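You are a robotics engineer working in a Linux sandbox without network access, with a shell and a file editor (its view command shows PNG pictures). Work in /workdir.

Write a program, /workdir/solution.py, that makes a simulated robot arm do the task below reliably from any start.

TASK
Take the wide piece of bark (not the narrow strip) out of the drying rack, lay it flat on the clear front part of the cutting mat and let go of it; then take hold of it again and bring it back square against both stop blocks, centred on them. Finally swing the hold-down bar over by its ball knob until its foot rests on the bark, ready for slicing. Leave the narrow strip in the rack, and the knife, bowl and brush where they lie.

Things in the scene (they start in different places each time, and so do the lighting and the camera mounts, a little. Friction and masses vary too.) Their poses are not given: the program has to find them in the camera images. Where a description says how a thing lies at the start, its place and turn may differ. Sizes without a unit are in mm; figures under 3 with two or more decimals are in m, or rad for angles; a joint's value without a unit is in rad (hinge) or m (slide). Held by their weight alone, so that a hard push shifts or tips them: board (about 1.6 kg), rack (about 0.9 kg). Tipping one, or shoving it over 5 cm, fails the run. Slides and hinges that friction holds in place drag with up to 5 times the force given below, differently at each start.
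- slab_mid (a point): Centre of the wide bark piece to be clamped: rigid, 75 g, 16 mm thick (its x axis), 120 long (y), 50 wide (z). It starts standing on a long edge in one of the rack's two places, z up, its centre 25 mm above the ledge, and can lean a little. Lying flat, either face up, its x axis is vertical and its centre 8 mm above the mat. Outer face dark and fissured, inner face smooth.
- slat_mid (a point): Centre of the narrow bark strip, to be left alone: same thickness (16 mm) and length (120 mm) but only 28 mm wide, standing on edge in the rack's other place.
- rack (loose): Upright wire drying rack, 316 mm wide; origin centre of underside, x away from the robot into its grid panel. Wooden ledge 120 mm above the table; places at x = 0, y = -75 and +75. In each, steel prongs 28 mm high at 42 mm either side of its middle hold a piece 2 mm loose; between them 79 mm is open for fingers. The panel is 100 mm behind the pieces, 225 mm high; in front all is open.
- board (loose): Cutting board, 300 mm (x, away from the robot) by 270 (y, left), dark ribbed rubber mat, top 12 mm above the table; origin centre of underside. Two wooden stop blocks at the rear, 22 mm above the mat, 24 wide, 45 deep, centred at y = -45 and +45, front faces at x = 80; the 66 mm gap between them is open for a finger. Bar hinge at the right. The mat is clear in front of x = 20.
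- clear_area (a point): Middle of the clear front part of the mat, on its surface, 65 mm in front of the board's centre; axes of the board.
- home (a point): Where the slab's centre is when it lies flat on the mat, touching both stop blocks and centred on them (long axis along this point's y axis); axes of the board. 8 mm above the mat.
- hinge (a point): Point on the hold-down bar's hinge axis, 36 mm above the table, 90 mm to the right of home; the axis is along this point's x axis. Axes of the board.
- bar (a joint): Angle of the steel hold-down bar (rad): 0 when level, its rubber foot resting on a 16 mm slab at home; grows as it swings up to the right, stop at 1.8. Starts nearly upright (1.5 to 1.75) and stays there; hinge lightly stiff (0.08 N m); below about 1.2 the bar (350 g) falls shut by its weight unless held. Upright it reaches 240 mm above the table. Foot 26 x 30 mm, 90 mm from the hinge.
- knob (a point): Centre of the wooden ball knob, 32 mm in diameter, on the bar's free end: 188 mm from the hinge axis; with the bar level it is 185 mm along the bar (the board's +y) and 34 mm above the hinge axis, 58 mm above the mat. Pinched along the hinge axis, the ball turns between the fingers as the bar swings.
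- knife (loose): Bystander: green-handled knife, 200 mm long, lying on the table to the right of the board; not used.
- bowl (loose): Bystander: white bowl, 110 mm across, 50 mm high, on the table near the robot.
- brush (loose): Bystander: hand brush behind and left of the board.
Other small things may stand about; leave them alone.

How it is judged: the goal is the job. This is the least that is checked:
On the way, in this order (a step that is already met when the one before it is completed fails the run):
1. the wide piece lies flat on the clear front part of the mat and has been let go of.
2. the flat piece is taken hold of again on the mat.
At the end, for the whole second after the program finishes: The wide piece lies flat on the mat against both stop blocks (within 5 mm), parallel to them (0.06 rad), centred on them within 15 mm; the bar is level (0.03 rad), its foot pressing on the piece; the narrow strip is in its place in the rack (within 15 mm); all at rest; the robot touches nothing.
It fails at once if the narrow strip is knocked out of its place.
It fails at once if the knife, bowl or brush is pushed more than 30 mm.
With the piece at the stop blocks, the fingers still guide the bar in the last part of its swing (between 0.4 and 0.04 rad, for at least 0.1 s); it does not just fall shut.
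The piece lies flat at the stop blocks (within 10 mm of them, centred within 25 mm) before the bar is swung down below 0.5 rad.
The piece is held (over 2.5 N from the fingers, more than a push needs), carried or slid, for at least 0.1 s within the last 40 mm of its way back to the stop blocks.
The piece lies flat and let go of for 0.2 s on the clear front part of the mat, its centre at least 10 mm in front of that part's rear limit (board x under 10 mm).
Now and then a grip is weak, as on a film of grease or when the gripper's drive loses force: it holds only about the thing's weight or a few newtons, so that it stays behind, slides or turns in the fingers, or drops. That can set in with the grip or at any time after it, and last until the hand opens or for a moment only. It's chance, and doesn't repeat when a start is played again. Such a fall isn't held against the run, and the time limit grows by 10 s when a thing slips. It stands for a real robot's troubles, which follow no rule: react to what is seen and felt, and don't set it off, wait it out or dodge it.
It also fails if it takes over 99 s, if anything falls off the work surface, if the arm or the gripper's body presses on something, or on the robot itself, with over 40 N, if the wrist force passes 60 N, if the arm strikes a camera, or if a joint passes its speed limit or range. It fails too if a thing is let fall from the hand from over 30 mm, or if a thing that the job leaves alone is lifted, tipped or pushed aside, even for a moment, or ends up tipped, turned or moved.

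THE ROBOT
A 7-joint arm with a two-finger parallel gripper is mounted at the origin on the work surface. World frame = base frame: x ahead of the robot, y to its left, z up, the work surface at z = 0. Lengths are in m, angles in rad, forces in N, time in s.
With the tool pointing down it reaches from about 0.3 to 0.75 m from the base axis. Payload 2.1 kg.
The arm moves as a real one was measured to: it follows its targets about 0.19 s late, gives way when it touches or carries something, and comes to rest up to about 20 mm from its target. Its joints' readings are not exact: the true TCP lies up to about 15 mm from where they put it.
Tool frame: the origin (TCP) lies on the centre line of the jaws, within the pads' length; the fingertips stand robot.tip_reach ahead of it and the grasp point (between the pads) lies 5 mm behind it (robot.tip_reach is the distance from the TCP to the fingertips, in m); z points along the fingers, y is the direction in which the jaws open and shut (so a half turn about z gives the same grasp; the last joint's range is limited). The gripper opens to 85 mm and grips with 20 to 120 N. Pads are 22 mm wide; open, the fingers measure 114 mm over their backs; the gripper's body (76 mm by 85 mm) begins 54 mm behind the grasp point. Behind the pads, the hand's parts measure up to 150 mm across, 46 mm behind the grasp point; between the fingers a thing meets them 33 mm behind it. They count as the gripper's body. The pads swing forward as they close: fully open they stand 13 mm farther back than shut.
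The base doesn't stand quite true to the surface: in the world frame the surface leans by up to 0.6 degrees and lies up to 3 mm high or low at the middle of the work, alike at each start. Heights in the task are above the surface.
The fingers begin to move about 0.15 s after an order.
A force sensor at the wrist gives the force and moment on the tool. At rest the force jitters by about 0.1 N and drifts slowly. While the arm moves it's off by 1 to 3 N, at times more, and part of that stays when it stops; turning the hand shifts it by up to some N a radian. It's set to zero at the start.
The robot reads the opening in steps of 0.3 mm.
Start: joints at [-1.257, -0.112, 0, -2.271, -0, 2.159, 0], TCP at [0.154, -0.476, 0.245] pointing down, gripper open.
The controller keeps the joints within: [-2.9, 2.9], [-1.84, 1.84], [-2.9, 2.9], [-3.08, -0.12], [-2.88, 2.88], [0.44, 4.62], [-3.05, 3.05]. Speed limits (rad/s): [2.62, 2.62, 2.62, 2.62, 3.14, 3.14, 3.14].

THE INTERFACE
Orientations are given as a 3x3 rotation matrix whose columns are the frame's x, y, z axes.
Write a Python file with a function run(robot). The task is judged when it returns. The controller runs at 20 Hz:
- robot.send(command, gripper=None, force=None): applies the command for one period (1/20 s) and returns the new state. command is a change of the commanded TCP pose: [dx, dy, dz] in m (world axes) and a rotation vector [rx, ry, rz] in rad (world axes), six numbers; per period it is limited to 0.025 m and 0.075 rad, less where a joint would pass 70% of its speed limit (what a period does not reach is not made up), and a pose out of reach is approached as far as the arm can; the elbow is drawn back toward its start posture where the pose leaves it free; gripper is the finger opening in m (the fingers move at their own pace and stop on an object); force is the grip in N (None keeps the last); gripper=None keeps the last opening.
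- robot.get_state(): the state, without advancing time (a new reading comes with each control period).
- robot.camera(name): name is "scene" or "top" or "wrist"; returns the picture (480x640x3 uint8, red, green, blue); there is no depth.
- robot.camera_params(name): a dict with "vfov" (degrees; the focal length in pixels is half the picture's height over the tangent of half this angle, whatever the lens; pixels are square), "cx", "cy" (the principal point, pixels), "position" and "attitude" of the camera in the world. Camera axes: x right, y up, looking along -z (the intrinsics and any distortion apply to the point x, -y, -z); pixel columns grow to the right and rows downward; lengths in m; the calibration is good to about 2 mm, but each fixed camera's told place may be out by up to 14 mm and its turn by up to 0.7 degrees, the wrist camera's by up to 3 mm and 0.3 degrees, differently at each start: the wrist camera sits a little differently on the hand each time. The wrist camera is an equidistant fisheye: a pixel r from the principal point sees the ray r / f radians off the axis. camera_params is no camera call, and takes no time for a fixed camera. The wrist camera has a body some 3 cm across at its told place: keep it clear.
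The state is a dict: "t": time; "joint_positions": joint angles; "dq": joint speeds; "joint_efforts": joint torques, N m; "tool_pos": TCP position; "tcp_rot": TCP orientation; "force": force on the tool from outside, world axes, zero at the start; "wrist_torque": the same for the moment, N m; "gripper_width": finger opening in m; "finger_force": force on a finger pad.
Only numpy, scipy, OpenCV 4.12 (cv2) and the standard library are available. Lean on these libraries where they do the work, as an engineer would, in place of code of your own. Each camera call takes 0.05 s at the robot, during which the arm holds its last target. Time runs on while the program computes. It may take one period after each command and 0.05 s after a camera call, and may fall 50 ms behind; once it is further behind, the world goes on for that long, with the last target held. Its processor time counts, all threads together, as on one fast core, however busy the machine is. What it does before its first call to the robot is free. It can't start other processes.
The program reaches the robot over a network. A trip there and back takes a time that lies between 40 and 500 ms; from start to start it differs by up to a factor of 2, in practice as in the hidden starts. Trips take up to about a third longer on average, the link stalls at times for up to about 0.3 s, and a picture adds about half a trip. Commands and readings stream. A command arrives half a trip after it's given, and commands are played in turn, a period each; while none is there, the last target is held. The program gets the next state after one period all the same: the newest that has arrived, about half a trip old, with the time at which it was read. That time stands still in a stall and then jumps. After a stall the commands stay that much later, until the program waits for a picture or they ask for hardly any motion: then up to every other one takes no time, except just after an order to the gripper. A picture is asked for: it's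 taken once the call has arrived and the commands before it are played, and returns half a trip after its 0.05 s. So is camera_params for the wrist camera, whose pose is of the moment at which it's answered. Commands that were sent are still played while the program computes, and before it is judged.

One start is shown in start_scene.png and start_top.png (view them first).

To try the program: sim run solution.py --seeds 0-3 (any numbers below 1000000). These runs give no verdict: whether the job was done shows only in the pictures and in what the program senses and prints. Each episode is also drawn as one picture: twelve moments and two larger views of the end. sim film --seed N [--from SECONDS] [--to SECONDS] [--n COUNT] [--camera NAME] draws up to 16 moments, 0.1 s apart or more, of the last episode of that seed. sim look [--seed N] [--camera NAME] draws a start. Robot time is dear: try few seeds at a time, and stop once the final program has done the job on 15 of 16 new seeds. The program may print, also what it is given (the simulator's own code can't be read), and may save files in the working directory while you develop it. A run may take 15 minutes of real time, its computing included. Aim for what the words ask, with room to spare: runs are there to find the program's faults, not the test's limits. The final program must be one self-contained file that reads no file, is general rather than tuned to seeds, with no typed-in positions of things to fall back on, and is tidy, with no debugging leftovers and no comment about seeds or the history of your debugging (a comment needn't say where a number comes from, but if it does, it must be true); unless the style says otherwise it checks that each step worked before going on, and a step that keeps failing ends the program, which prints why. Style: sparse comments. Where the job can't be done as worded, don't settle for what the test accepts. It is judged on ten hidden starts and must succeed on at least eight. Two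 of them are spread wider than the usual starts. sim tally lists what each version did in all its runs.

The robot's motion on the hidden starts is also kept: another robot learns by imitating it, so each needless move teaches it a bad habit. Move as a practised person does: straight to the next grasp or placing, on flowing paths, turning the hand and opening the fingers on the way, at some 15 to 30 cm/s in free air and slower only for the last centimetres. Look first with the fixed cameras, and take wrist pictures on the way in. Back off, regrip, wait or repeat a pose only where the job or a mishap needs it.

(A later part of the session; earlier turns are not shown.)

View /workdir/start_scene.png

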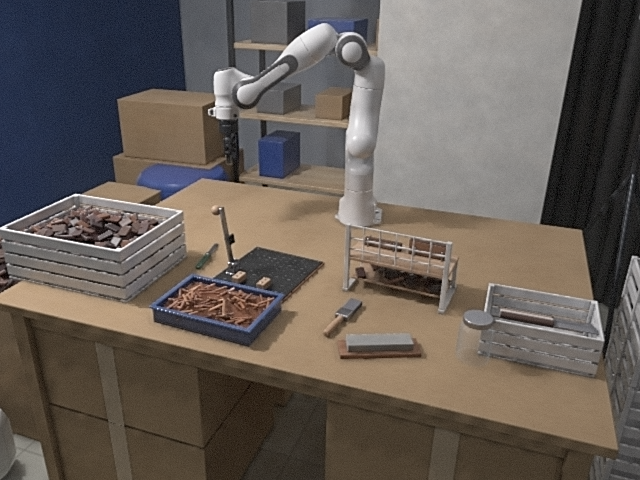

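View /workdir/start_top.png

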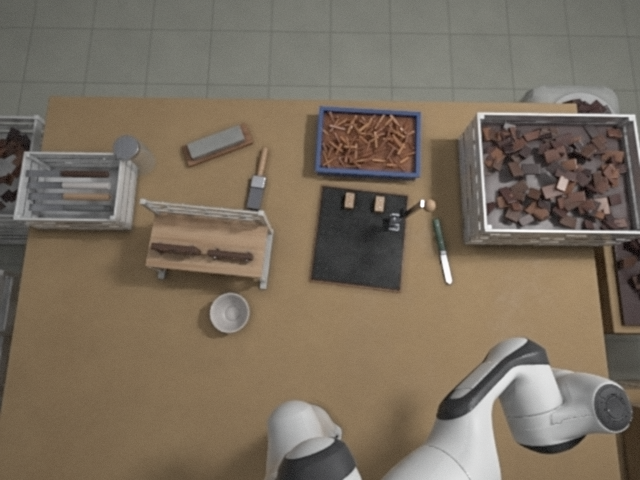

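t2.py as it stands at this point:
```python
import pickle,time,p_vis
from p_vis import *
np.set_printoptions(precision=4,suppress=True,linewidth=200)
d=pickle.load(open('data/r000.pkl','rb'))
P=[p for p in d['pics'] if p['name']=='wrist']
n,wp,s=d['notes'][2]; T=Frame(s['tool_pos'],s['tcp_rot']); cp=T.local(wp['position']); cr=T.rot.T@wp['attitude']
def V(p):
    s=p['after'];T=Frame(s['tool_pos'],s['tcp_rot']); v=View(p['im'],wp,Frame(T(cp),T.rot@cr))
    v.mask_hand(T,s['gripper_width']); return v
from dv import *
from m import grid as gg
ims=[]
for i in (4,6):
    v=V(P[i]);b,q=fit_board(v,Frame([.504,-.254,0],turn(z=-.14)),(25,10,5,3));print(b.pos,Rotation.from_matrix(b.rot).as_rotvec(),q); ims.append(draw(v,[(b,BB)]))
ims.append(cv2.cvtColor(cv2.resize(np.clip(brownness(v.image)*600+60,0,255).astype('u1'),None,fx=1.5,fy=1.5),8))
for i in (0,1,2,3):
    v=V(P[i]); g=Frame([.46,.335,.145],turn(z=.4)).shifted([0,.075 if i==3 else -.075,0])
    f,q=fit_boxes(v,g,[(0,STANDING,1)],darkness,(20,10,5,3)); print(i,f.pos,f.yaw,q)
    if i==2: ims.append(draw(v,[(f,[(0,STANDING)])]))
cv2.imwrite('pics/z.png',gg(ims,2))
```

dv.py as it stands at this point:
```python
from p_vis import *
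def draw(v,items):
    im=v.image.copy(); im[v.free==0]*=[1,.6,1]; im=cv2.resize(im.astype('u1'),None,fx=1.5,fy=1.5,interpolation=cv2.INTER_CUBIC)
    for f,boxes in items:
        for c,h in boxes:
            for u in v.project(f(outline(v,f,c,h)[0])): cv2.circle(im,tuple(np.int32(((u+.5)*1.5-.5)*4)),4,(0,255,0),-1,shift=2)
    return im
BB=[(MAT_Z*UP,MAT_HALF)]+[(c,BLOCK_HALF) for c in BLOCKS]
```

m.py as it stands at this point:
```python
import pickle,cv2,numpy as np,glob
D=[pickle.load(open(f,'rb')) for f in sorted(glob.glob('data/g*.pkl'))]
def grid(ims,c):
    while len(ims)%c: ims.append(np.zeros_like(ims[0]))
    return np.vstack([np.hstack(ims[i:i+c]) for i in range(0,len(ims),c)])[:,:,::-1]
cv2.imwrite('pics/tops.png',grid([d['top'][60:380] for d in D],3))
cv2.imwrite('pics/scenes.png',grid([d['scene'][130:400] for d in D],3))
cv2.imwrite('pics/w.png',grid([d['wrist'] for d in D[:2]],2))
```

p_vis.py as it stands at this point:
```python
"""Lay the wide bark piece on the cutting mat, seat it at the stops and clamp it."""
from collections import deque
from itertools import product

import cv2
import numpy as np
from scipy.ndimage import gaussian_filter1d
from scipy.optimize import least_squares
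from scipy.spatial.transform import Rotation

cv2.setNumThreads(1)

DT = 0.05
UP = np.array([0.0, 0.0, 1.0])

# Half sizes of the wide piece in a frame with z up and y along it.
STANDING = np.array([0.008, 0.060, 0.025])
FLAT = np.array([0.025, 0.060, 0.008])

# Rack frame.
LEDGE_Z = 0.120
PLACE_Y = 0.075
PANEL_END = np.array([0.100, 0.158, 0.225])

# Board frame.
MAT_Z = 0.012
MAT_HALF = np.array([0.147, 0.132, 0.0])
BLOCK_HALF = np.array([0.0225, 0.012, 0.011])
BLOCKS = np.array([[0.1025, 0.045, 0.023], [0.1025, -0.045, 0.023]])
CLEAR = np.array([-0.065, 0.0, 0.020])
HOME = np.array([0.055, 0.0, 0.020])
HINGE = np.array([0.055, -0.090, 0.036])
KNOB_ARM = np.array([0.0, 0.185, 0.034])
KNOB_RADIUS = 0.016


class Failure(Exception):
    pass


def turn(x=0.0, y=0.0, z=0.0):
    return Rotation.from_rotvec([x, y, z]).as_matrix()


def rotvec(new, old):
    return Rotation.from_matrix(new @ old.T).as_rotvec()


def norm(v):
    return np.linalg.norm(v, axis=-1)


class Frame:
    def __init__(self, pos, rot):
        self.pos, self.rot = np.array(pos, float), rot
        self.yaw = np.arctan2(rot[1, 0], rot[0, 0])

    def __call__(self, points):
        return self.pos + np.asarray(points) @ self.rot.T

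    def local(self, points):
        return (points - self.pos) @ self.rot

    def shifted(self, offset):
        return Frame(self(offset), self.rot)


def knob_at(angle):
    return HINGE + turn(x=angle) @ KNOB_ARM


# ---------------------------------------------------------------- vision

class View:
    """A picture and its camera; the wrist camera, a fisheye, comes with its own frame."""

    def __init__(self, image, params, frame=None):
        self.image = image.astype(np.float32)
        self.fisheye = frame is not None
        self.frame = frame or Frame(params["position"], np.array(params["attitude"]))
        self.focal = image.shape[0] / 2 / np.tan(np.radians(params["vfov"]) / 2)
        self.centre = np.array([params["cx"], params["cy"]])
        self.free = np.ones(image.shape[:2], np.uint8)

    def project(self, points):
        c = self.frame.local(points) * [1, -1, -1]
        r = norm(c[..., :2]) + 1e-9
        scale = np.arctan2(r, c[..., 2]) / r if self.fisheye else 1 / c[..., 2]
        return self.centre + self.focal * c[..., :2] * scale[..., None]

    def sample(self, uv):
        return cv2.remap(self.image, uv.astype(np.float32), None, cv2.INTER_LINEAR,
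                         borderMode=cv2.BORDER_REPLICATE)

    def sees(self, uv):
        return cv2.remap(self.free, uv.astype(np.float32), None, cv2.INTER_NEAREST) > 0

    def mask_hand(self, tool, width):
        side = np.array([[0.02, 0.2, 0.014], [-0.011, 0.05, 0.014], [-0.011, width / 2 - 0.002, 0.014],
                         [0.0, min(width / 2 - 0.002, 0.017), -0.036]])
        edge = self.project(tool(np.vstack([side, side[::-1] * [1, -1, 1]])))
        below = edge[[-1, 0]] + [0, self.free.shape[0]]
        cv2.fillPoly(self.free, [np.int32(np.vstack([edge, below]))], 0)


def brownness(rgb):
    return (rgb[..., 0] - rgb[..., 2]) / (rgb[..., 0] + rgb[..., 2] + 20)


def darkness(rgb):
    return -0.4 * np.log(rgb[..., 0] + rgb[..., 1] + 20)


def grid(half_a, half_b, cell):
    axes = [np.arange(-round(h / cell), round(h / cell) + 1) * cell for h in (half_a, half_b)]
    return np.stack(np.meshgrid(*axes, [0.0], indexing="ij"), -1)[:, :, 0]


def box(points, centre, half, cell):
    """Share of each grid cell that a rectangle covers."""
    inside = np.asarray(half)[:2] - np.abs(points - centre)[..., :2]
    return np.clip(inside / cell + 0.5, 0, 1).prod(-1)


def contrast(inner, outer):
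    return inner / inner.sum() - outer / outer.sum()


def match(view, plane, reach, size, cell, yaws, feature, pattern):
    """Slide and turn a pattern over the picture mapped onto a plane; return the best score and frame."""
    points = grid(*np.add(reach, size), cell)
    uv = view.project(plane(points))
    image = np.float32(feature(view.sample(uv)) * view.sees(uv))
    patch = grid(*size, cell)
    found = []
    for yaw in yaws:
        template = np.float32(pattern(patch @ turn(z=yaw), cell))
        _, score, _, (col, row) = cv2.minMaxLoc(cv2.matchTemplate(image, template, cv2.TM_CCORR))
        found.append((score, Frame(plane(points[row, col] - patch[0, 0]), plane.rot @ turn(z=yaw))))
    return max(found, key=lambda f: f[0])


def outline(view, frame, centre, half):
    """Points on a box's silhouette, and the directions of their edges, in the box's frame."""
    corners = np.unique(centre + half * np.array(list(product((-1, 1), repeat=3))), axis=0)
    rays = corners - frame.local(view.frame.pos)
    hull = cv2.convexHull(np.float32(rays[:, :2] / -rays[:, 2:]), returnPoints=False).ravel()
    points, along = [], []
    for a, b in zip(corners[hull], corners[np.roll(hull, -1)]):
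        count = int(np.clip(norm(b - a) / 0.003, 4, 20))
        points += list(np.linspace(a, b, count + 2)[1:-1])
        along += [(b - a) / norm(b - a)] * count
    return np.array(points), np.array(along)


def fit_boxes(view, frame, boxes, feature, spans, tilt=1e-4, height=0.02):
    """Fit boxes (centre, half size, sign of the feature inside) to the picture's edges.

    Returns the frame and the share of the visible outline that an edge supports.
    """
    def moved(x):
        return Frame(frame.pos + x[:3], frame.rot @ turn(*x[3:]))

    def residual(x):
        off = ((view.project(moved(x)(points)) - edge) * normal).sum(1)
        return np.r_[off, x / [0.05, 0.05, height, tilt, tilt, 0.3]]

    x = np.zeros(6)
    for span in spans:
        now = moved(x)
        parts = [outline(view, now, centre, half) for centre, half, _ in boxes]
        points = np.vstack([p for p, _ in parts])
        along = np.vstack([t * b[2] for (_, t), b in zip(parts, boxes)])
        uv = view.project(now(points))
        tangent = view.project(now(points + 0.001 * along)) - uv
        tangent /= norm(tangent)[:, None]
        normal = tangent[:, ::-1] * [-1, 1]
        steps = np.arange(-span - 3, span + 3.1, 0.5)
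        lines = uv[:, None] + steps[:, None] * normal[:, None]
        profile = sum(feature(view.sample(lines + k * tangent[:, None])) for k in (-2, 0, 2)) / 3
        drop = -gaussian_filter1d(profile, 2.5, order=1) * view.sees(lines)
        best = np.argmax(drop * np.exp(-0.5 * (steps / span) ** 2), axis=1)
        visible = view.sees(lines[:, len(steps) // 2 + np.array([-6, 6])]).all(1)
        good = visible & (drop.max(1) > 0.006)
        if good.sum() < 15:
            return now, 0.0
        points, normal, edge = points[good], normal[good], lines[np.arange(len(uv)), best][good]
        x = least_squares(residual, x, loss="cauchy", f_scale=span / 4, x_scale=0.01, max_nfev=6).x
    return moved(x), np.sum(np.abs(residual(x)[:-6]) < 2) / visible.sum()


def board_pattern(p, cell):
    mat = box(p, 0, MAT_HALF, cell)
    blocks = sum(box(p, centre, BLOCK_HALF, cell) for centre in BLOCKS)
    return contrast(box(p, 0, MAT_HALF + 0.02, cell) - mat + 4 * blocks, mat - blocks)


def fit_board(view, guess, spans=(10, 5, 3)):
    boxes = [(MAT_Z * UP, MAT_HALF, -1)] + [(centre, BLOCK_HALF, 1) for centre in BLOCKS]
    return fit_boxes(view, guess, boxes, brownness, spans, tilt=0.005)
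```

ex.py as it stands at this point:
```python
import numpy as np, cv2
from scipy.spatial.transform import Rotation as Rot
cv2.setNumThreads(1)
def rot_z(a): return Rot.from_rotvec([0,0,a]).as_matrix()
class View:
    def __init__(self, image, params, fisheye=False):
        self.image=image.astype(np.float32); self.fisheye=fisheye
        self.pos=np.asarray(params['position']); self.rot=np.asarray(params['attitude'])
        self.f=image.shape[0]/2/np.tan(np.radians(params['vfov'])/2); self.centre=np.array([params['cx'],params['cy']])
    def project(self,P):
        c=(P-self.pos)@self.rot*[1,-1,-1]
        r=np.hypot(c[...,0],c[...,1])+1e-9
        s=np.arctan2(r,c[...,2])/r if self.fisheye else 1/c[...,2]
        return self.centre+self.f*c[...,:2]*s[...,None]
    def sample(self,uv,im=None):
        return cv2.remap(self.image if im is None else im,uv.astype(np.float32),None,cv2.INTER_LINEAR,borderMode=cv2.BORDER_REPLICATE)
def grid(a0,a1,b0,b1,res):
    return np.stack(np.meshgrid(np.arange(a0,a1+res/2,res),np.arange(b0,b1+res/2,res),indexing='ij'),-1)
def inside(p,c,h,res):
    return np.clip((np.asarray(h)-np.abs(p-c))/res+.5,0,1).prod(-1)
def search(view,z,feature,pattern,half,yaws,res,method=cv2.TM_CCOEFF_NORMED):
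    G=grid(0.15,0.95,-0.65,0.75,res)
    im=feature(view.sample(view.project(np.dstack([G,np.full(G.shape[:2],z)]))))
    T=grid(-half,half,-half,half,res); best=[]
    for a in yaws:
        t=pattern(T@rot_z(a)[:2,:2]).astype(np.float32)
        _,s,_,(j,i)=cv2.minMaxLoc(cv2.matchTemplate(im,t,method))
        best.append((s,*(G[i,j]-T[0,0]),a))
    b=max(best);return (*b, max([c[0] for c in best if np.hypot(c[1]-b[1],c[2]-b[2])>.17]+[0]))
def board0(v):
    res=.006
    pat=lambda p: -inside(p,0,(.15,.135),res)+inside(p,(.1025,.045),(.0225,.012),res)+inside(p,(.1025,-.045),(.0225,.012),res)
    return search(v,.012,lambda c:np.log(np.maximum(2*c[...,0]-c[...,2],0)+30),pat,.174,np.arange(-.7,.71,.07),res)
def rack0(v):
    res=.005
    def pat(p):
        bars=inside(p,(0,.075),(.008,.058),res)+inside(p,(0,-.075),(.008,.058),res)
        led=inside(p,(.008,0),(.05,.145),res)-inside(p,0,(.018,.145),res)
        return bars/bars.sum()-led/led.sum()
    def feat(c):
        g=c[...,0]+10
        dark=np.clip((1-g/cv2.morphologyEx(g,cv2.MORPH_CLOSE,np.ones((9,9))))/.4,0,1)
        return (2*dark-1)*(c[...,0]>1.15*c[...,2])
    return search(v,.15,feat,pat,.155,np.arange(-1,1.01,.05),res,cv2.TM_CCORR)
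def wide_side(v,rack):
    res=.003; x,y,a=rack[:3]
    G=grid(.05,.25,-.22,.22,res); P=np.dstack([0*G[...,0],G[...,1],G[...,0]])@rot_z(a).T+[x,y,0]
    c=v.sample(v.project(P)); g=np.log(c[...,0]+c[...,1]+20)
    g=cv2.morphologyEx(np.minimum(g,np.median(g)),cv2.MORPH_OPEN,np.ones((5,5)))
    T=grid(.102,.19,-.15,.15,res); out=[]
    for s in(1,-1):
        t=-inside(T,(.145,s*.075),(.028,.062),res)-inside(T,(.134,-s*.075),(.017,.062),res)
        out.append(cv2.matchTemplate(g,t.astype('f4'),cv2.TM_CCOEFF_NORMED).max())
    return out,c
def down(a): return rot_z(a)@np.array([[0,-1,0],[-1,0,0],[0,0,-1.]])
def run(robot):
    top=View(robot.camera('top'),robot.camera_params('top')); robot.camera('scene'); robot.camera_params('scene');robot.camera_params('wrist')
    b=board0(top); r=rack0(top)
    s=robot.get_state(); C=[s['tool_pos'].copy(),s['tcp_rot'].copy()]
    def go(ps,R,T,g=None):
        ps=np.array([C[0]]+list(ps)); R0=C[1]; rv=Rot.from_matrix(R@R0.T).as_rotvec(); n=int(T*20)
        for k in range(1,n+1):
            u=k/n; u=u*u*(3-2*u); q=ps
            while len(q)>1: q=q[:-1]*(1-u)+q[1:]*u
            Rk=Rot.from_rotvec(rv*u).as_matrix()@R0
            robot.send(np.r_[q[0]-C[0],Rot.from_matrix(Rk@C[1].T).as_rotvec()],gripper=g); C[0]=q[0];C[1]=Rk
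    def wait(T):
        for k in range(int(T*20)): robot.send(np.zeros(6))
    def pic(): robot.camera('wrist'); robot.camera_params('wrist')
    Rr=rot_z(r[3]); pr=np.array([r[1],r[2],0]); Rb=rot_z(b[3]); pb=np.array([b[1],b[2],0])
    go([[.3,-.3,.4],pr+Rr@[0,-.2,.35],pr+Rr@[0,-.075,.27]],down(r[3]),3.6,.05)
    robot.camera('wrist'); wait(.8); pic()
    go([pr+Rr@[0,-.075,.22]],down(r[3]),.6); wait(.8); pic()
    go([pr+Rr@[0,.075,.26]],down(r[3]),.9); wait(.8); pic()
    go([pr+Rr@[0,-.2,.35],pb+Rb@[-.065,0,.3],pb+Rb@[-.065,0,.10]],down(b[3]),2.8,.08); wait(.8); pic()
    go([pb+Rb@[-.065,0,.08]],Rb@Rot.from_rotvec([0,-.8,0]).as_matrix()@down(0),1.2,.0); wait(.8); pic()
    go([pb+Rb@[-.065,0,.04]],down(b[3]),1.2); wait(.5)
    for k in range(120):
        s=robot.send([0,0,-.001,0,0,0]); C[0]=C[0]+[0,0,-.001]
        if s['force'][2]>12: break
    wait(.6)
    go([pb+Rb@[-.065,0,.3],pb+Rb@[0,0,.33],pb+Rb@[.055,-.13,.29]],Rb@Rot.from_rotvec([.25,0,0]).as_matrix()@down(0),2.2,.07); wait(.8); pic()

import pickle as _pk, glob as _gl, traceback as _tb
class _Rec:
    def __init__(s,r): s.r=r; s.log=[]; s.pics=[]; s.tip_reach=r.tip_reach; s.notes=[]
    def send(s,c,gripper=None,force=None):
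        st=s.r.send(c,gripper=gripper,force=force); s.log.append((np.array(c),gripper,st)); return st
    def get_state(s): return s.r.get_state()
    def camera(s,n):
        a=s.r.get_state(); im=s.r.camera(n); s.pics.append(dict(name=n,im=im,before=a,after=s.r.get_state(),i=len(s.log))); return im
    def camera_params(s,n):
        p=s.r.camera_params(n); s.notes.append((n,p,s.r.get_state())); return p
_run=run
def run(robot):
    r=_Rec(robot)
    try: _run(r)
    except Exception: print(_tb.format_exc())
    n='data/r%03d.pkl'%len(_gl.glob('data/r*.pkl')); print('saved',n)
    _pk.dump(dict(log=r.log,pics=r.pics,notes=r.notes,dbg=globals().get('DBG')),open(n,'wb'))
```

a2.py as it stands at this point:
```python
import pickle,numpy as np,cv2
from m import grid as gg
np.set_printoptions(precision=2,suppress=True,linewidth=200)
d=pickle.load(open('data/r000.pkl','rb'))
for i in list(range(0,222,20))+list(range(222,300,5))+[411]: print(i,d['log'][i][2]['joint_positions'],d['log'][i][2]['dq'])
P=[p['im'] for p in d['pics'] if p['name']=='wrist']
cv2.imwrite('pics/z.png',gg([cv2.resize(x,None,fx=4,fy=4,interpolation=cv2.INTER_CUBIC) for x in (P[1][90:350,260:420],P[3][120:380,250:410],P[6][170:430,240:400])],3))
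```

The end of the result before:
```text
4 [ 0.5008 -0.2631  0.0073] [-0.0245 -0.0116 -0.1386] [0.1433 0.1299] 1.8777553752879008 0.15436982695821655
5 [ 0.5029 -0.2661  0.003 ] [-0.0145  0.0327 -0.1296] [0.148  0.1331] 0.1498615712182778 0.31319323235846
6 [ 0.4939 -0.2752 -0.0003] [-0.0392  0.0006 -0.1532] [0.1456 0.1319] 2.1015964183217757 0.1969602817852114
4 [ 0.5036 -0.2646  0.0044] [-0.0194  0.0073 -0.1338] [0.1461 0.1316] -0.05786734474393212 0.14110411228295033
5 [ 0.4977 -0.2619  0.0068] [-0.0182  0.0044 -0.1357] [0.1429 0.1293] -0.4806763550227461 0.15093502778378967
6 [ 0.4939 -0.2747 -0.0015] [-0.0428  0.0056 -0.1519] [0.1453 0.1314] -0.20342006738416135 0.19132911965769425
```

```bash
cd /workdir; sed -i 's|    return (rgb\[..., 0\] - rgb\[..., 2\]) / (rgb\[..., 0\] + rgb\[..., 2\] + 20)|    return (rgb[..., 0] - rgb[..., 2]) / 200|; s|return -0.4 \* np.log(rgb\[..., 0\] + rgb\[..., 1\] + 20)|return -(rgb[..., 0] + rgb[..., 1]) / 500|; s/0.147, 0.132/0.146, 0.131/; s/tilt=0.005/tilt=0.015/' p_vis.py; python3 t3.py | head -3; python3 t2.py
```

```text
4 [ 0.5013 -0.2636  0.006 ] [-0.0249 -0.0115 -0.1389] [0.1438 0.1301] -0.6179784958928124 0.15742453780015853
5 [ 0.5008 -0.264   0.0044] [-0.021   0.0159 -0.1337] [0.146  0.1314] -1.1226969526839685 0.23638149817274468
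6 [ 0.4941 -0.275   0.0002] [-0.0422  0.0034 -0.1525] [0.1446 0.1307] -0.19585552478089832 0.1711851096465196
[ 0.5032 -0.2642  0.0044] [-0.0199  0.0019 -0.1382] 0.9108910891089109
[ 0.4941 -0.2746 -0.0019] [-0.0329  0.0029 -0.1511] 0.9947368421052631
0 [0.4896 0.2693 0.1429] 0.40896445943534687 0.9146341463414634
1 [0.4905 0.267  0.1444] 0.4075476281694878 0.9146341463414634
2 [0.4887 0.2685 0.1508] 0.4123158321091423 0.8961038961038961
3 [0.432  0.4079 0.13  ] 0.4141428196889177 0.8902439024390244
```

```bash
cd /workdir; cat > p_vis2.py <<'E'


def find_board(top):
    def feature(rgb):
        return np.clip(brownness(rgb), 0, 0.25)

    _, guess = match(top, Frame([0.55, 0.0, MAT_Z], np.eye(3)), (0.25, 0.5), (0.19, 0.19), 0.006,
                     np.arange(-0.7, 0.71, 0.07), feature, board_pattern)
    board, support = fit_boxes(top, guess.shifted(-MAT_Z * UP), BOARD, brownness, (4, 2), height=1e-4)
    if support < 0.5:
        raise Failure("the board is not to be seen")
    return board


def find_rack(top):
    def feature(rgb):
        red = rgb[..., 0] + 10
        dark = np.clip((1 - red / cv2.morphologyEx(red, cv2.MORPH_CLOSE, np.ones((9, 9)))) / 0.4, 0, 1)
        return (2 * dark - 1) * (rgb[..., 0] > 1.15 * rgb[..., 2])

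    def pattern(p, cell):
        pieces = sum(box(p, [0, y, 0], STANDING, cell) for y in (-PLACE_Y, PLACE_Y))
        return contrast(pieces, box(p, [0.008, 0, 0], (0.05, 0.145), cell) - box(p, 0, (0.018, 0.145), cell))

    score, rack = match(top, Frame([0.52, 0.15, 0.15], np.eye(3)), (0.27, 0.45), (0.155, 0.155), 0.005,
                        np.arange(-1, 1.01, 0.05), feature, pattern)
    if score < 0.8:
        raise Failure("the rack is not to be seen")
    return rack.shifted(-0.15 * UP)


def wide_place(scene, rack):
    """The rack's y at which the scene camera sees the taller piece."""
    def feature(rgb):
        grey = cv2.morphologyEx(rgb[..., 1], cv2.MORPH_OPEN, np.ones((5, 5)))
        return np.clip(1 - grey / np.percentile(grey, 70), 0, 0.4)

    def score(y):
        def pattern(p, cell):
            pieces = box(p, [0, y, 0], (0.027, 0.061), cell) + box(p, [-0.011, -y, 0], (0.016, 0.061), cell)
            return contrast(pieces, 1 - pieces)

        face = Frame(rack([0, 0, LEDGE_Z + STANDING[2]]), rack.rot @ turn(y=-np.pi / 2))
        return match(scene, face, (0.05, 0.07), (0.042, 0.15), 0.003, [0], feature, pattern)[0]

    log('side',score(-PLACE_Y),score(PLACE_Y)) #DBG
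    return max((-PLACE_Y, PLACE_Y), key=score)


def find_piece(view, guess, half, reach, yaws, on_mat):
    """Frame of the piece's centre near a guess, and how well the picture supports it."""
    edges = brownness if on_mat else darkness

    def feature(rgb):
        if on_mat:
            return np.clip(brownness(rgb), 0, 0.1)
        return np.clip(1 - rgb[..., 1] / np.median(rgb[..., 1]), 0, 0.5) * (rgb[..., 0] > 1.15 * rgb[..., 2])

    def pattern(p, cell):
        piece = box(p, 0, half, cell)
        return contrast(piece, box(p, 0, half + 0.012, cell) - piece)

    _, rough = match(view, guess.shifted(half * UP), reach, (0.075, 0.075), 0.003, yaws, feature, pattern)
    out = fit_boxes(view, rough.shifted(-half * UP), [(0, half, 1)], edges, (12, 6, 3))
    log('piece',out[0].pos,out[0].yaw,out[1]); show(view,out[0],[(0,half)]) #DBG
    return out


def find_knob(view, board, angles):
    """The bar's angle and the knob's centre, from the ball's outline along its arc."""
    ring = np.linspace(0, 2 * np.pi, 40, endpoint=False)
    ring = np.c_[np.cos(ring), np.sin(ring)]
    smooth = cv2.GaussianBlur(view.image, None, 0.8)
    slopes = [cv2.Sobel(smooth, -1, *d) / 8 for d in ((1, 0), (0, 1))]

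    def best(angles, shifts):
        tried = np.array(list(product(angles, shifts)))
        centres = board(HINGE + Rotation.from_rotvec(tried[:, :1] * [1, 0, 0]).apply(KNOB_ARM)
                        + tried[:, 1:] * [1, 0, 0])
        radius = view.focal * np.arcsin(KNOB_RADIUS / norm(centres - view.frame.pos))
        uv = np.float32(view.project(centres)[:, None] + radius[:, None, None] * ring)
        du, dv = (cv2.remap(s, uv, None, cv2.INTER_LINEAR) for s in slopes)
        across = norm(du * ring[:, :1] + dv * ring[:, 1:])
        along = norm(dv * ring[:, :1] - du * ring[:, 1:])
        scores = ((across - along) / (across + along + 4) * view.sees(uv)).mean(1)
        k = np.argmax(scores)
        return *tried[k], centres[k], scores[k]

    angle, _, centre, score = best(np.arange(*angles, 0.004), np.arange(-0.006, 0.0061, 0.00075))
    log('knob',angle,_,centre,score); show(view,Frame(centre,np.eye(3)),[(0,np.array([.016,.016,0]))]) #DBG
    return (angle, centre) if score > 0.25 else None
E
cat > p_arm.py <<'E'


# ---------------------------------------------------------------- motion

class Slip(Exception):
    pass


def hand(yaw, pitch=0.0, roll=0.0):
    """Pointing down, jaws along the turned x axis; pitch leans the hand toward +x, roll toward -y."""
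    return turn(z=yaw) @ turn(y=pitch) @ turn(x=roll) @ np.array([[0, -1, 0], [-1, 0, 0], [0, 0, -1.0]])


def in_reach(pos, rot):
    """Whether the wrist stays short of the arm's full stretch."""
    flange = pos - 0.266 * rot[:, 2] - 0.333 * UP
    outward = flange - rot[:, 2] * (flange @ rot[:, 2])
    return norm(flange - 0.088 * outward / norm(outward)) < 0.69


def pad_setback(width):
    return 0.013 * (width / 0.085) ** 2.5


def rounded(points, blend):
    """Closely spaced points along a polyline whose corners are rounded."""
    path = [points[0]]
    u = np.linspace(0, 1, 30)[:, None]
    for a, b, c in zip(points, points[1:], points[2:]):
        enter, leave = (b + (p - b) * min(0.5, blend / (norm(p - b) + 1e-9)) for p in (a, c))
        path += list((1 - u) ** 2 * enter + 2 * u * (1 - u) * b + u ** 2 * leave)
    path = np.array(path + [points[-1]])
    s = np.r_[0, np.cumsum(norm(np.diff(path, axis=0)) + 1e-9)]
    even = np.linspace(0, s[-1], int(s[-1] / 0.002) + 4)
    return np.column_stack([np.interp(even, s, p) for p in path.T])


def timed(path, speed, first, last, accel=0.6):
    """Time at which each of a path's evenly spaced points is passed."""
    ds = norm(np.diff(path, axis=0)).mean() + 1e-9
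    bend = norm(np.diff(path, 2, axis=0)) / ds ** 2
    limit = np.r_[first, np.minimum(speed, np.sqrt(accel / (bend + 1e-9))), last]
    s = ds * np.arange(len(path))
    v = np.sqrt((limit ** 2 + 2 * accel * np.abs(s[:, None] - s)).min(1))
    return np.r_[0, np.cumsum(2 * ds / (v[1:] + v[:-1]))]


def ease(u):
    u = np.clip(u, 0, 1)
    return u * u * (3 - 2 * u)


class Arm:
    """Streams poses to the robot and takes out the offset at which it follows them."""

    def __init__(self, robot, trip):
        self.robot = robot
        self.lens = robot.camera_params("wrist")
        self.state = robot.get_state()
        tool = self.tool
        self.mount = Frame(tool.local(self.lens["position"]), tool.rot.T @ self.lens["attitude"])
        self.pos, self.rot, self.speed = tool.pos, tool.rot, 0.0
        self.sent = tool
        self.lag = round(trip / DT) + 3
        self.expected = deque([tool] * (self.lag + 3), self.lag + 3)
        self.forces = deque([self.state["force"]] * 6, 6)
        self.offset = np.zeros(6)
        self.trim = True
        self.order = {}
        self.held = None
        self.fresh = True

    @property
    def tool(self):
        return Frame(self.state["tool_pos"], self.state["tcp_rot"])

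    @property
    def width(self):
        return self.state["gripper_width"]

    @property
    def force(self):
        return np.mean(list(self.forces)[-2:], axis=0)

    @property
    def steady_force(self):
        return np.median(self.forces, axis=0)

    def predict(self):
        last = self.expected[-1]
        self.expected.append(Frame(last.pos + 0.35 * (self.sent.pos - last.pos),
                                   turn(*0.35 * rotvec(self.sent.rot, last.rot)) @ last.rot))

    def step(self, pos, rot):
        self.speed = norm(pos - self.pos) / DT
        self.pos, self.rot = pos, rot
        shift = pos - self.offset[:3] - self.sent.pos
        twist = rotvec(turn(*-self.offset[3:]) @ rot, self.sent.rot)
        shift *= min(1, 0.024 / (norm(shift) + 1e-12))
        twist *= min(1, 0.07 / (norm(twist) + 1e-12))
        state = self.robot.send(np.r_[shift, twist], **self.order)
        self.order = {}
        self.sent = Frame(self.sent.pos + shift, turn(*twist) @ self.sent.rot)
        self.predict()
        self.fresh = state["t"] > self.state["t"]
        self.state = state
        trace(self) #DBG
        if self.fresh:
            self.forces.append(state["force"])
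            self.track_offset()
        if self.held and abs(self.width - self.held) > 0.005:
            self.held = None
            raise Slip

    def track_offset(self):
        tool, past = self.tool, list(self.expected)[:5]
        errors = np.array([np.r_[tool.pos - p.pos, rotvec(tool.rot, p.rot)] for p in past]) - self.offset
        error = errors[np.argmin(norm(errors * [1, 1, 1, 0.15, 0.15, 0.15]))]
        speed = norm(past[-1].pos - past[0].pos) / (4 * DT)
        rate = norm(rotvec(past[-1].rot, past[0].rot)) / (4 * DT)
        gain = 0.25 / (1 + (speed / 0.12) ** 2 + (rate / 0.3) ** 2)
        self.offset += gain * error * np.repeat([self.trim, 0.6], 3)

    def fingers(self, width, force=None):
        self.order = {"gripper": width, "force": force}
        self.held = None

    def move(self, *points, rot=None, turning=(0, 1), speed=0.28, last=0.0, blend=0.06):
        """Flow through the points, turning the hand during the given share of the time."""
        path = rounded([self.pos, *points], blend)
        times = timed(path, speed, self.speed, last)
        start = self.rot
        twist = np.zeros(3) if rot is None else rotvec(rot, start)
        steps = int(np.ceil(max(times[-1], norm(twist) / 0.7 / (turning[1] - turning[0])) / DT))
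        for u in np.arange(1, steps + 1) / steps:
            share = ease((u - turning[0]) / (turning[1] - turning[0]))
            self.step(np.array([np.interp(u * times[-1], times, p) for p in path.T]), turn(*share * twist) @ start)

    def settle(self, tolerance):
        for _ in range(self.lag + 20):
            if norm(self.tool.pos - self.pos) < tolerance:
                return
            self.step(self.pos, self.rot)

    def give(self, zero, axes):
        """The shift by which to give way, along the given axes, to a force above `zero`."""
        load = np.asarray(axes) @ (self.force - zero)
        return self.fresh * 1e-4 * (load - np.clip(load, -1, 1)) @ axes

    def press(self, direction, gap, beyond, creep, load=3.0):
        """Advance, slowing over `gap`, until something resists; false if nothing does by `beyond`."""
        start, zero, stale = self.pos, self.steady_force, 0
        while (self.tool.pos - start) @ direction < gap + beyond:
            ahead = (self.pos - start) @ direction
            if (zero - self.force) @ direction > load or ahead > gap + beyond + 0.03:
                self.trim = False
                self.step(self.pos - direction * self.speed * DT * (self.lag - 1), self.rot)
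                self.speed = 0.0
                return True
            stale = 0 if self.fresh else stale + 1
            speed = np.clip(4 * (gap - ahead), creep, max(self.speed, creep)) * (stale < 2)
            self.step(self.pos + direction * speed * DT, self.rot)
        return False

    def grip(self, size, force):
        """Close the fingers, letting the hand centre itself; true if they hold a thing of this size."""
        zero = self.steady_force
        self.trim = False
        self.fingers(0.0, force)
        for _ in range(self.lag + 25):
            before = self.width
            self.step(self.pos + self.give(zero, [self.rot[:, 1]]), self.rot)
            if self.width < 0.003 or (self.state["finger_force"] > 0.5 * force and before - self.width < 5e-4):
                break
        log('grip',self.width,self.state['finger_force'],self.force-zero,self.tool.pos-self.pos) #DBG
        if abs(self.width - size) < 0.005 and self.state["finger_force"] > 8:
            self.held = self.width
        return self.held is not None

    def release(self, width):
        clear = min(self.width + 0.008, width - 0.002)
        self.fingers(width)
        for _ in range(self.lag + 20):
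            if self.width > clear:
                break
            self.step(self.pos, self.rot)
        self.trim = True

    def look(self):
        image = self.robot.camera("wrist")
        self.state = self.robot.get_state()
        self.speed = 0.0
        for _ in range(self.lag):
            self.predict()
        tool = self.tool
        view = View(image, self.lens, Frame(tool(self.mount.pos), tool.rot @ self.mount.rot))
        view.mask_hand(tool, self.width)
        return view
E
cat > p_task.py <<'E'


# ---------------------------------------------------------------- task

class Job:
    def __init__(self, robot):
        top = View(robot.camera("top"), robot.camera_params("top"))
        asked = robot.get_state()["t"]
        scene = View(robot.camera("scene"), robot.camera_params("scene"))
        self.arm = Arm(robot, np.clip((robot.get_state()["t"] - asked - DT) / 1.5, 0.04, 0.5))
        self.tip = robot.tip_reach
        self.board = find_board(top)
        self.rack = find_rack(top)
        self.place = wide_place(scene, self.rack)
        log('board',self.board.pos,self.board.yaw,'rack',self.rack.pos,self.rack.yaw,self.place,'lag',self.arm.lag) #DBG

    def measure_board(self, view):
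        board, support = fit_boxes(view, self.board, BOARD, brownness, (40, 20, 8, 3), tilt=0.015)
        log('board',board.pos,Rotation.from_matrix(board.rot).as_rotvec(),support); show(view,board,[b[:2] for b in BOARD]) #DBG
        return board

    def fetch(self):
        arm = self.arm
        guess = self.rack.shifted([0, self.place, LEDGE_Z + STANDING[2]])
        above = guess([0, -0.015, 0.115])
        middle = (arm.pos + above) / 2
        middle[:2] *= max(1, 0.47 / norm(middle[:2]))
        middle[2] = 0.31
        arm.fingers(0.06)
        arm.move(middle, above, rot=hand(guess.yaw), blend=0.4)
        piece, support = find_piece(arm.look(), guess, STANDING, (0.045, 0.045), [-0.08, 0, 0.08], False)
        arm.move(piece([0, 0, 0.06]), piece([0, 0, 0.015]), rot=hand(piece.yaw), turning=(0, 0.7), speed=0.15)
        arm.settle(0.003)
        arm.grip(2 * STANDING[0], 40)

    def lay(self):
        arm, board = self.arm, self.board
        pitch = 0.6
        rot = hand(board.yaw, pitch)
        edge = board([CLEAR[0] - FLAT[0], 0.01, MAT_Z])
        touch = edge - rot @ [0, -STANDING[0], 0.04]
        arm.trim = True
        arm.move(np.r_[arm.pos[:2], 0.28], np.r_[touch[:2], 0.28], touch + 0.035 * UP, rot=rot,
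                 turning=(0.25, 0.95), last=0.08, blend=0.11)
        ok = arm.press(-UP, 0.028, 0.035, 0.025)
        log('touch',ok,arm.tool.pos-touch,arm.force) #DBG
        start = arm.pos
        for u in np.linspace(0, 1, 15)[1:]:
            arm.fingers(0.018 + 0.067 * u)
            arm.step(start + ease(u) * board.rot @ [0.012, 0, 0.003], rot)
        arm.release(0.085)

    def seat(self):
        arm = self.arm
        above = self.board(CLEAR + [0, 0, 0.075])
        arm.move(arm.pos + 0.03 * UP, above, rot=hand(self.board.yaw), turning=(0.1, 1))
        view = arm.look()
        board = self.measure_board(view)
        self.board = board = Frame(board(HOME) - turn(z=board.yaw) @ HOME, turn(z=board.yaw))
        piece, support = find_piece(view, board.shifted(CLEAR), FLAT, (0.06, 0.06), np.arange(-0.6, 0.61, 0.1), True)
        log('rel',board.local(piece.pos)) #DBG
        lift = self.tip - pad_setback(0.05) - FLAT[2] + 0.004
        arm.fingers(0.075)
        arm.move(piece([0, 0, 0.04]), piece([0, 0, lift]), rot=hand(piece.yaw), turning=(0, 0.7), speed=0.12)
        arm.settle(0.002)
        arm.grip(2 * FLAT[0], 40)
        arm.trim = True
        level = board.local(arm.pos)[2] + 0.003
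        arm.move(board([board.local(arm.pos)[0] + 0.01, board.local(arm.pos)[1], level]), board([HOME[0] - 0.05, 0, level]),
                 board([HOME[0] - 0.015, 0, level - 0.001]), rot=hand(board.yaw), turning=(0, 0.8), speed=0.15, last=0.06)
        ok = arm.press(board.rot[:, 0], 0.014, 0.01, 0.012)
        log('stops',ok,board.local(arm.tool.pos),arm.force,arm.tool.rot[:,1]@board.rot[:,1]) #DBG
        arm.release(0.07)

    def clamp(self):
        arm, board = self.arm, self.board
        above = board(knob_at(1.62) + [0, 0, 0.07])
        arm.move(board([HOME[0], 0, 0.30]), above, blend=0.12)
        view = arm.look()
        seen = self.measure_board(view)
        piece, support = find_piece(view, seen.shifted(HOME), FLAT, (0.02, 0.02), [0], True)
        log('rel',seen.local(piece.pos),piece.yaw-seen.yaw) #DBG
        angle, knob = find_knob(view, seen, (1.4, 1.85))
        rot = hand(board.yaw)
        grasp = knob + 0.005 * rot[:, 2]
        arm.move(grasp - 0.04 * rot[:, 2], grasp, rot=rot, speed=0.12)
        arm.settle(0.002)
        arm.grip(2 * KNOB_RADIUS, 30)
        zero = arm.steady_force
        miss = knob - board(knob_at(angle))
        log('miss',miss) #DBG
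        angles = np.linspace(angle, 0.12, 100)
        path = np.array([board(knob_at(a)) + miss * a / angle for a in angles]) + arm.pos - knob
        times = timed(path, 0.17, 0.0, 0.07)
        given = np.zeros(3)
        for t in np.arange(DT, times[-1], DT):
            a = np.interp(t - arm.lag * DT, times, angles)
            radial = board.rot @ (knob_at(a) - HINGE)
            given += arm.give(zero, [board.rot[:, 0], radial / norm(radial)])
            arm.step(np.array([np.interp(t, times, p) for p in path.T]) + given, rot)
        way = board.rot @ (knob_at(0) - knob_at(0.12))
        ok = arm.press(way / norm(way), norm(way) - 0.002, 0.025, 0.02)
        log('shut',ok,board.local(arm.tool.pos)-knob_at(0),arm.force-zero,given) #DBG
        arm.release(0.06)
        arm.move(arm.pos + 0.08 * UP)
        view = arm.look()
        seen = self.measure_board(view)
        piece, support = find_piece(view, seen.shifted(HOME), FLAT, (0.02, 0.02), [0], True)
        log('rel',seen.local(piece.pos),piece.yaw-seen.yaw) #DBG
        find_knob(view, seen, (-0.1, 0.3))


def run(robot):
    job = Job(robot)
    job.fetch()
    job.lay()
    job.seat()
    job.clamp()
E
python3 - <<'E'
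s=open('p_vis.py').read()
s=s[:s.index("\n\ndef fit_board")]
s=s.replace("CLEAR =","BOARD = [(MAT_Z * UP, MAT_HALF, -1)] + [(centre, BLOCK_HALF, 1) for centre in BLOCKS]\nCLEAR =")
open('p_vis.py','w').write(s)
E
cat > dbg.txt <<'E'

np.set_printoptions(precision=4,suppress=True,linewidth=200)
DBG={'show':[],'trace':[]}
_T=[0]
def log(*a): print('%.2f'%_T[0],*[round(float(x),4) if isinstance(x,float) else x for x in a])
def show(v,f,b): DBG['show'].append((v.image.astype('u1') if not DBG['show'] or DBG.get('v')!=id(v)+_T[0] else None,v.frame.pos,v.frame.rot,v.focal,v.centre,v.fisheye,v.free,f.pos,f.rot,b)); DBG['v']=id(v)+_T[0]
def trace(a): _T[0]=a.state['t']; DBG['trace'].append((a.state,a.pos.copy(),a.rot,a.offset.copy(),a.trim))
E
cat > build.sh <<'E'
cat p_vis.py p_vis2.py p_arm.py p_task.py > full.py
cat full.py dbg.txt > lib.py
cat lib.py rec.txt > dev.py
grep -v '#DBG' full.py > solution.py
E
cat > sh.py <<'E'
import sys,pickle
from lib import *
from dv import draw
def gg(ims,c):
    while len(ims)%c: ims.append(np.zeros_like(ims[0]))
    return np.vstack([np.hstack(ims[i:i+c]) for i in range(0,len(ims),c)])[:,:,::-1]
ims=[]
for n in sys.argv[1:]:
  d=pickle.load(open('data/r%03d.pkl'%int(n),'rb')); G=[]
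  for im,p,r,f,c,fe,free,fp,fr,b in d['dbg']['show']:
    if im is not None:
        v=View(im,dict(vfov=60,cx=0,cy=0),Frame(p,r)); v.focal,v.centre,v.fisheye=f,c,fe; G.append((v,[]))
    G[-1][1].append((Frame(fp,fr),b))
  ims+=[cv2.resize(draw(v,it),(640,480),interpolation=cv2.INTER_AREA)[:,60:580] for v,it in G]
cv2.imwrite('pics/z.png',gg(ims,4))
E
cat > tr.py <<'E'
import sys,pickle
from lib import *
np.set_printoptions(precision=1)
d=pickle.load(open('data/r%03d.pkl'%int(sys.argv[1]),'rb')); a,b,k=map(float,sys.argv[2:5])
for s,p,R,o,t in d['dbg']['trace'][::int(k)]:
    if a<=s['t']<=b: print('%.2f'%s['t'],p*1e3,'e',(s['tool_pos']-p)*1e3,rotvec(s['tcp_rot'],R)*57.3,'o',o[:3]*1e3,int(t),'F',s['force'],'%.1f %.1f'%(s['gripper_width']*1e3,s['finger_force']))
E
sh build.sh; cat > t4.py <<'E'
from m import D
from lib import *
for d in D:
    v=View(d['top'],d['top_p']); b=find_board(v); r=find_rack(v); print(b.pos,round(b.yaw,3),r.pos,round(r.yaw,2),end=' '); wide_place(View(d['scene'],d['scene_p']),r)
E
python3 t4.py
```

```text
[ 0.5059 -0.2543  0.    ] -0.151 [0.46  0.335 0.   ] 0.4 0.00 side 0.3299 0.1912
[ 0.4795 -0.1475 -0.    ] 0.075 [0.455 0.31  0.   ] -0.45 0.00 side 0.1703 0.2394
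[ 0.5927 -0.1904  0.    ] -0.128 [0.445 0.165 0.   ] -0.05 0.00 side 0.3046 0.1743
[ 0.5887 -0.1293 -0.    ] -0.069 [0.59 0.25 0.  ] 0.1 0.00 side 0.1585 0.2726
[ 0.5072 -0.1724 -0.    ] 0.127 [0.5  0.23 0.  ] 0.1 0.00 side 0.2311 0.1169
[ 0.4838 -0.1558  0.    ] 0.02 [0.59  0.265 0.   ] -0.05 0.00 side 0.2929 0.1952
[ 0.5195 -0.1854 -0.    ] -0.043 [0.415 0.31  0.   ] 0.4 0.00 side 0.1604 0.2397
[ 0.4993 -0.109  -0.    ] 0.077 [0.585 0.28  0.   ] -0.45 0.00 side 0.226 0.1584
[ 0.4993 -0.1958 -0.    ] -0.076 [0.555 0.165 0.   ] -0.2 0.00 side 0.1694 0.181
[ 0.5457 -0.1215  0.    ] 0.076 [0.5  0.24 0.  ] -0.25 0.00 side 0.1223 0.2095
[ 0.509  -0.1138 -0.    ] -0.043 [0.475 0.27  0.   ] 0.15 0.00 side 0.2597 0.1236
[ 0.5401 -0.2552 -0.    ] -0.139 [0.445 0.365 0.   ] 0.25 0.00 side 0.2305 0.1235
```

```bash
cd /workdir; sim run dev.py --seeds 0 && python3 sh.py 1
```

View /workdir/pics/z.png

```text
seed 0: ran (28.81 s, 0.17 s of it while the program computed)
  peaks (forces smoothed over 0.04 s; joint_speed as a share of its limit): {'wrist_N': 9.54, 'joint_speed': 0.38}
  printed:
    0.00 side 0.3297 0.1914
    0.00 board [ 0.5059 -0.2543  0.    ] -0.1506 rack [0.46  0.335 0.   ] 0.4 -0.075 lag 6
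    4.18 piece [0.4923 0.2766 0.142 ] 0.4148 0.9268
    7.38 grip 0.0153 42.939 [-0.9309 -0.5605  1.2431] [ 0.0004 -0.0004  0.0011]
    12.67 touch True [ 0.0003 -0.0002 -0.    ] [ 0.7559 -0.8657  3.5272]
    14.48 board [ 0.4991 -0.264   0.0103] [-0.0252 -0.0464 -0.1396] 0.9804
    14.48 piece [ 0.4421 -0.2346  0.0255] -0.1525 0.9861
    14.48 rel [-0.0595  0.0207  0.0126]
    17.38 grip 0.0485 42.4988 [-5.237   1.9916 15.7879] [ 0.0018 -0.0002  0.0027]
    19.74 stops True [ 0.0573 -0.0018  0.0231] [-2.7522 -1.0818  6.8071] -0.0137
    22.15 board [ 0.4953 -0.2804  0.0004] [-0.0324 -0.0016 -0.1441] 0.9888
    22.15 piece [ 0.5456 -0.2862  0.0174] -0.162 1.0
    22.15 rel [0.0507 0.0009 0.0168] -0.0179
    22.15 knob 1.8 -0.0008 [ 0.5254 -0.4448  0.2142] 0.4992
    26.03 grip 0.0296 29.552 [ 0.2992 -0.3647  0.6457] [ 0.0004 -0.0003 -0.    ]
    26.03 miss [-0.0042 -0.0102 -0.0071]
    Traceback (most recent call last):
      File "/workdir/dev.py", line 625, in run
        try: _run(r)
             ~~~~^^^
      File "/workdir/dev.py", line 603, in run
        job.clamp()
        ~~~~~~~~~^^
      File "/workdir/dev.py", line 585, in clamp
        arm.step(np.array([np.interp(t, times, p) for p in path.T]) + given, rot)
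        ~~~~~~~~^^^^^^^^^^^^^^^^^^^^^^^^^^^^^^^^^^^^^^^^^^^^^^^^^^^^^^^^^^^^^^^^^
      File "/workdir/dev.py", line 400, in step
        raise Slip
    program.Slip
    
    saved data/r001.pkl
seed 0 drawn, picture: /workdir/pics/film_14_0.png
1 run
```

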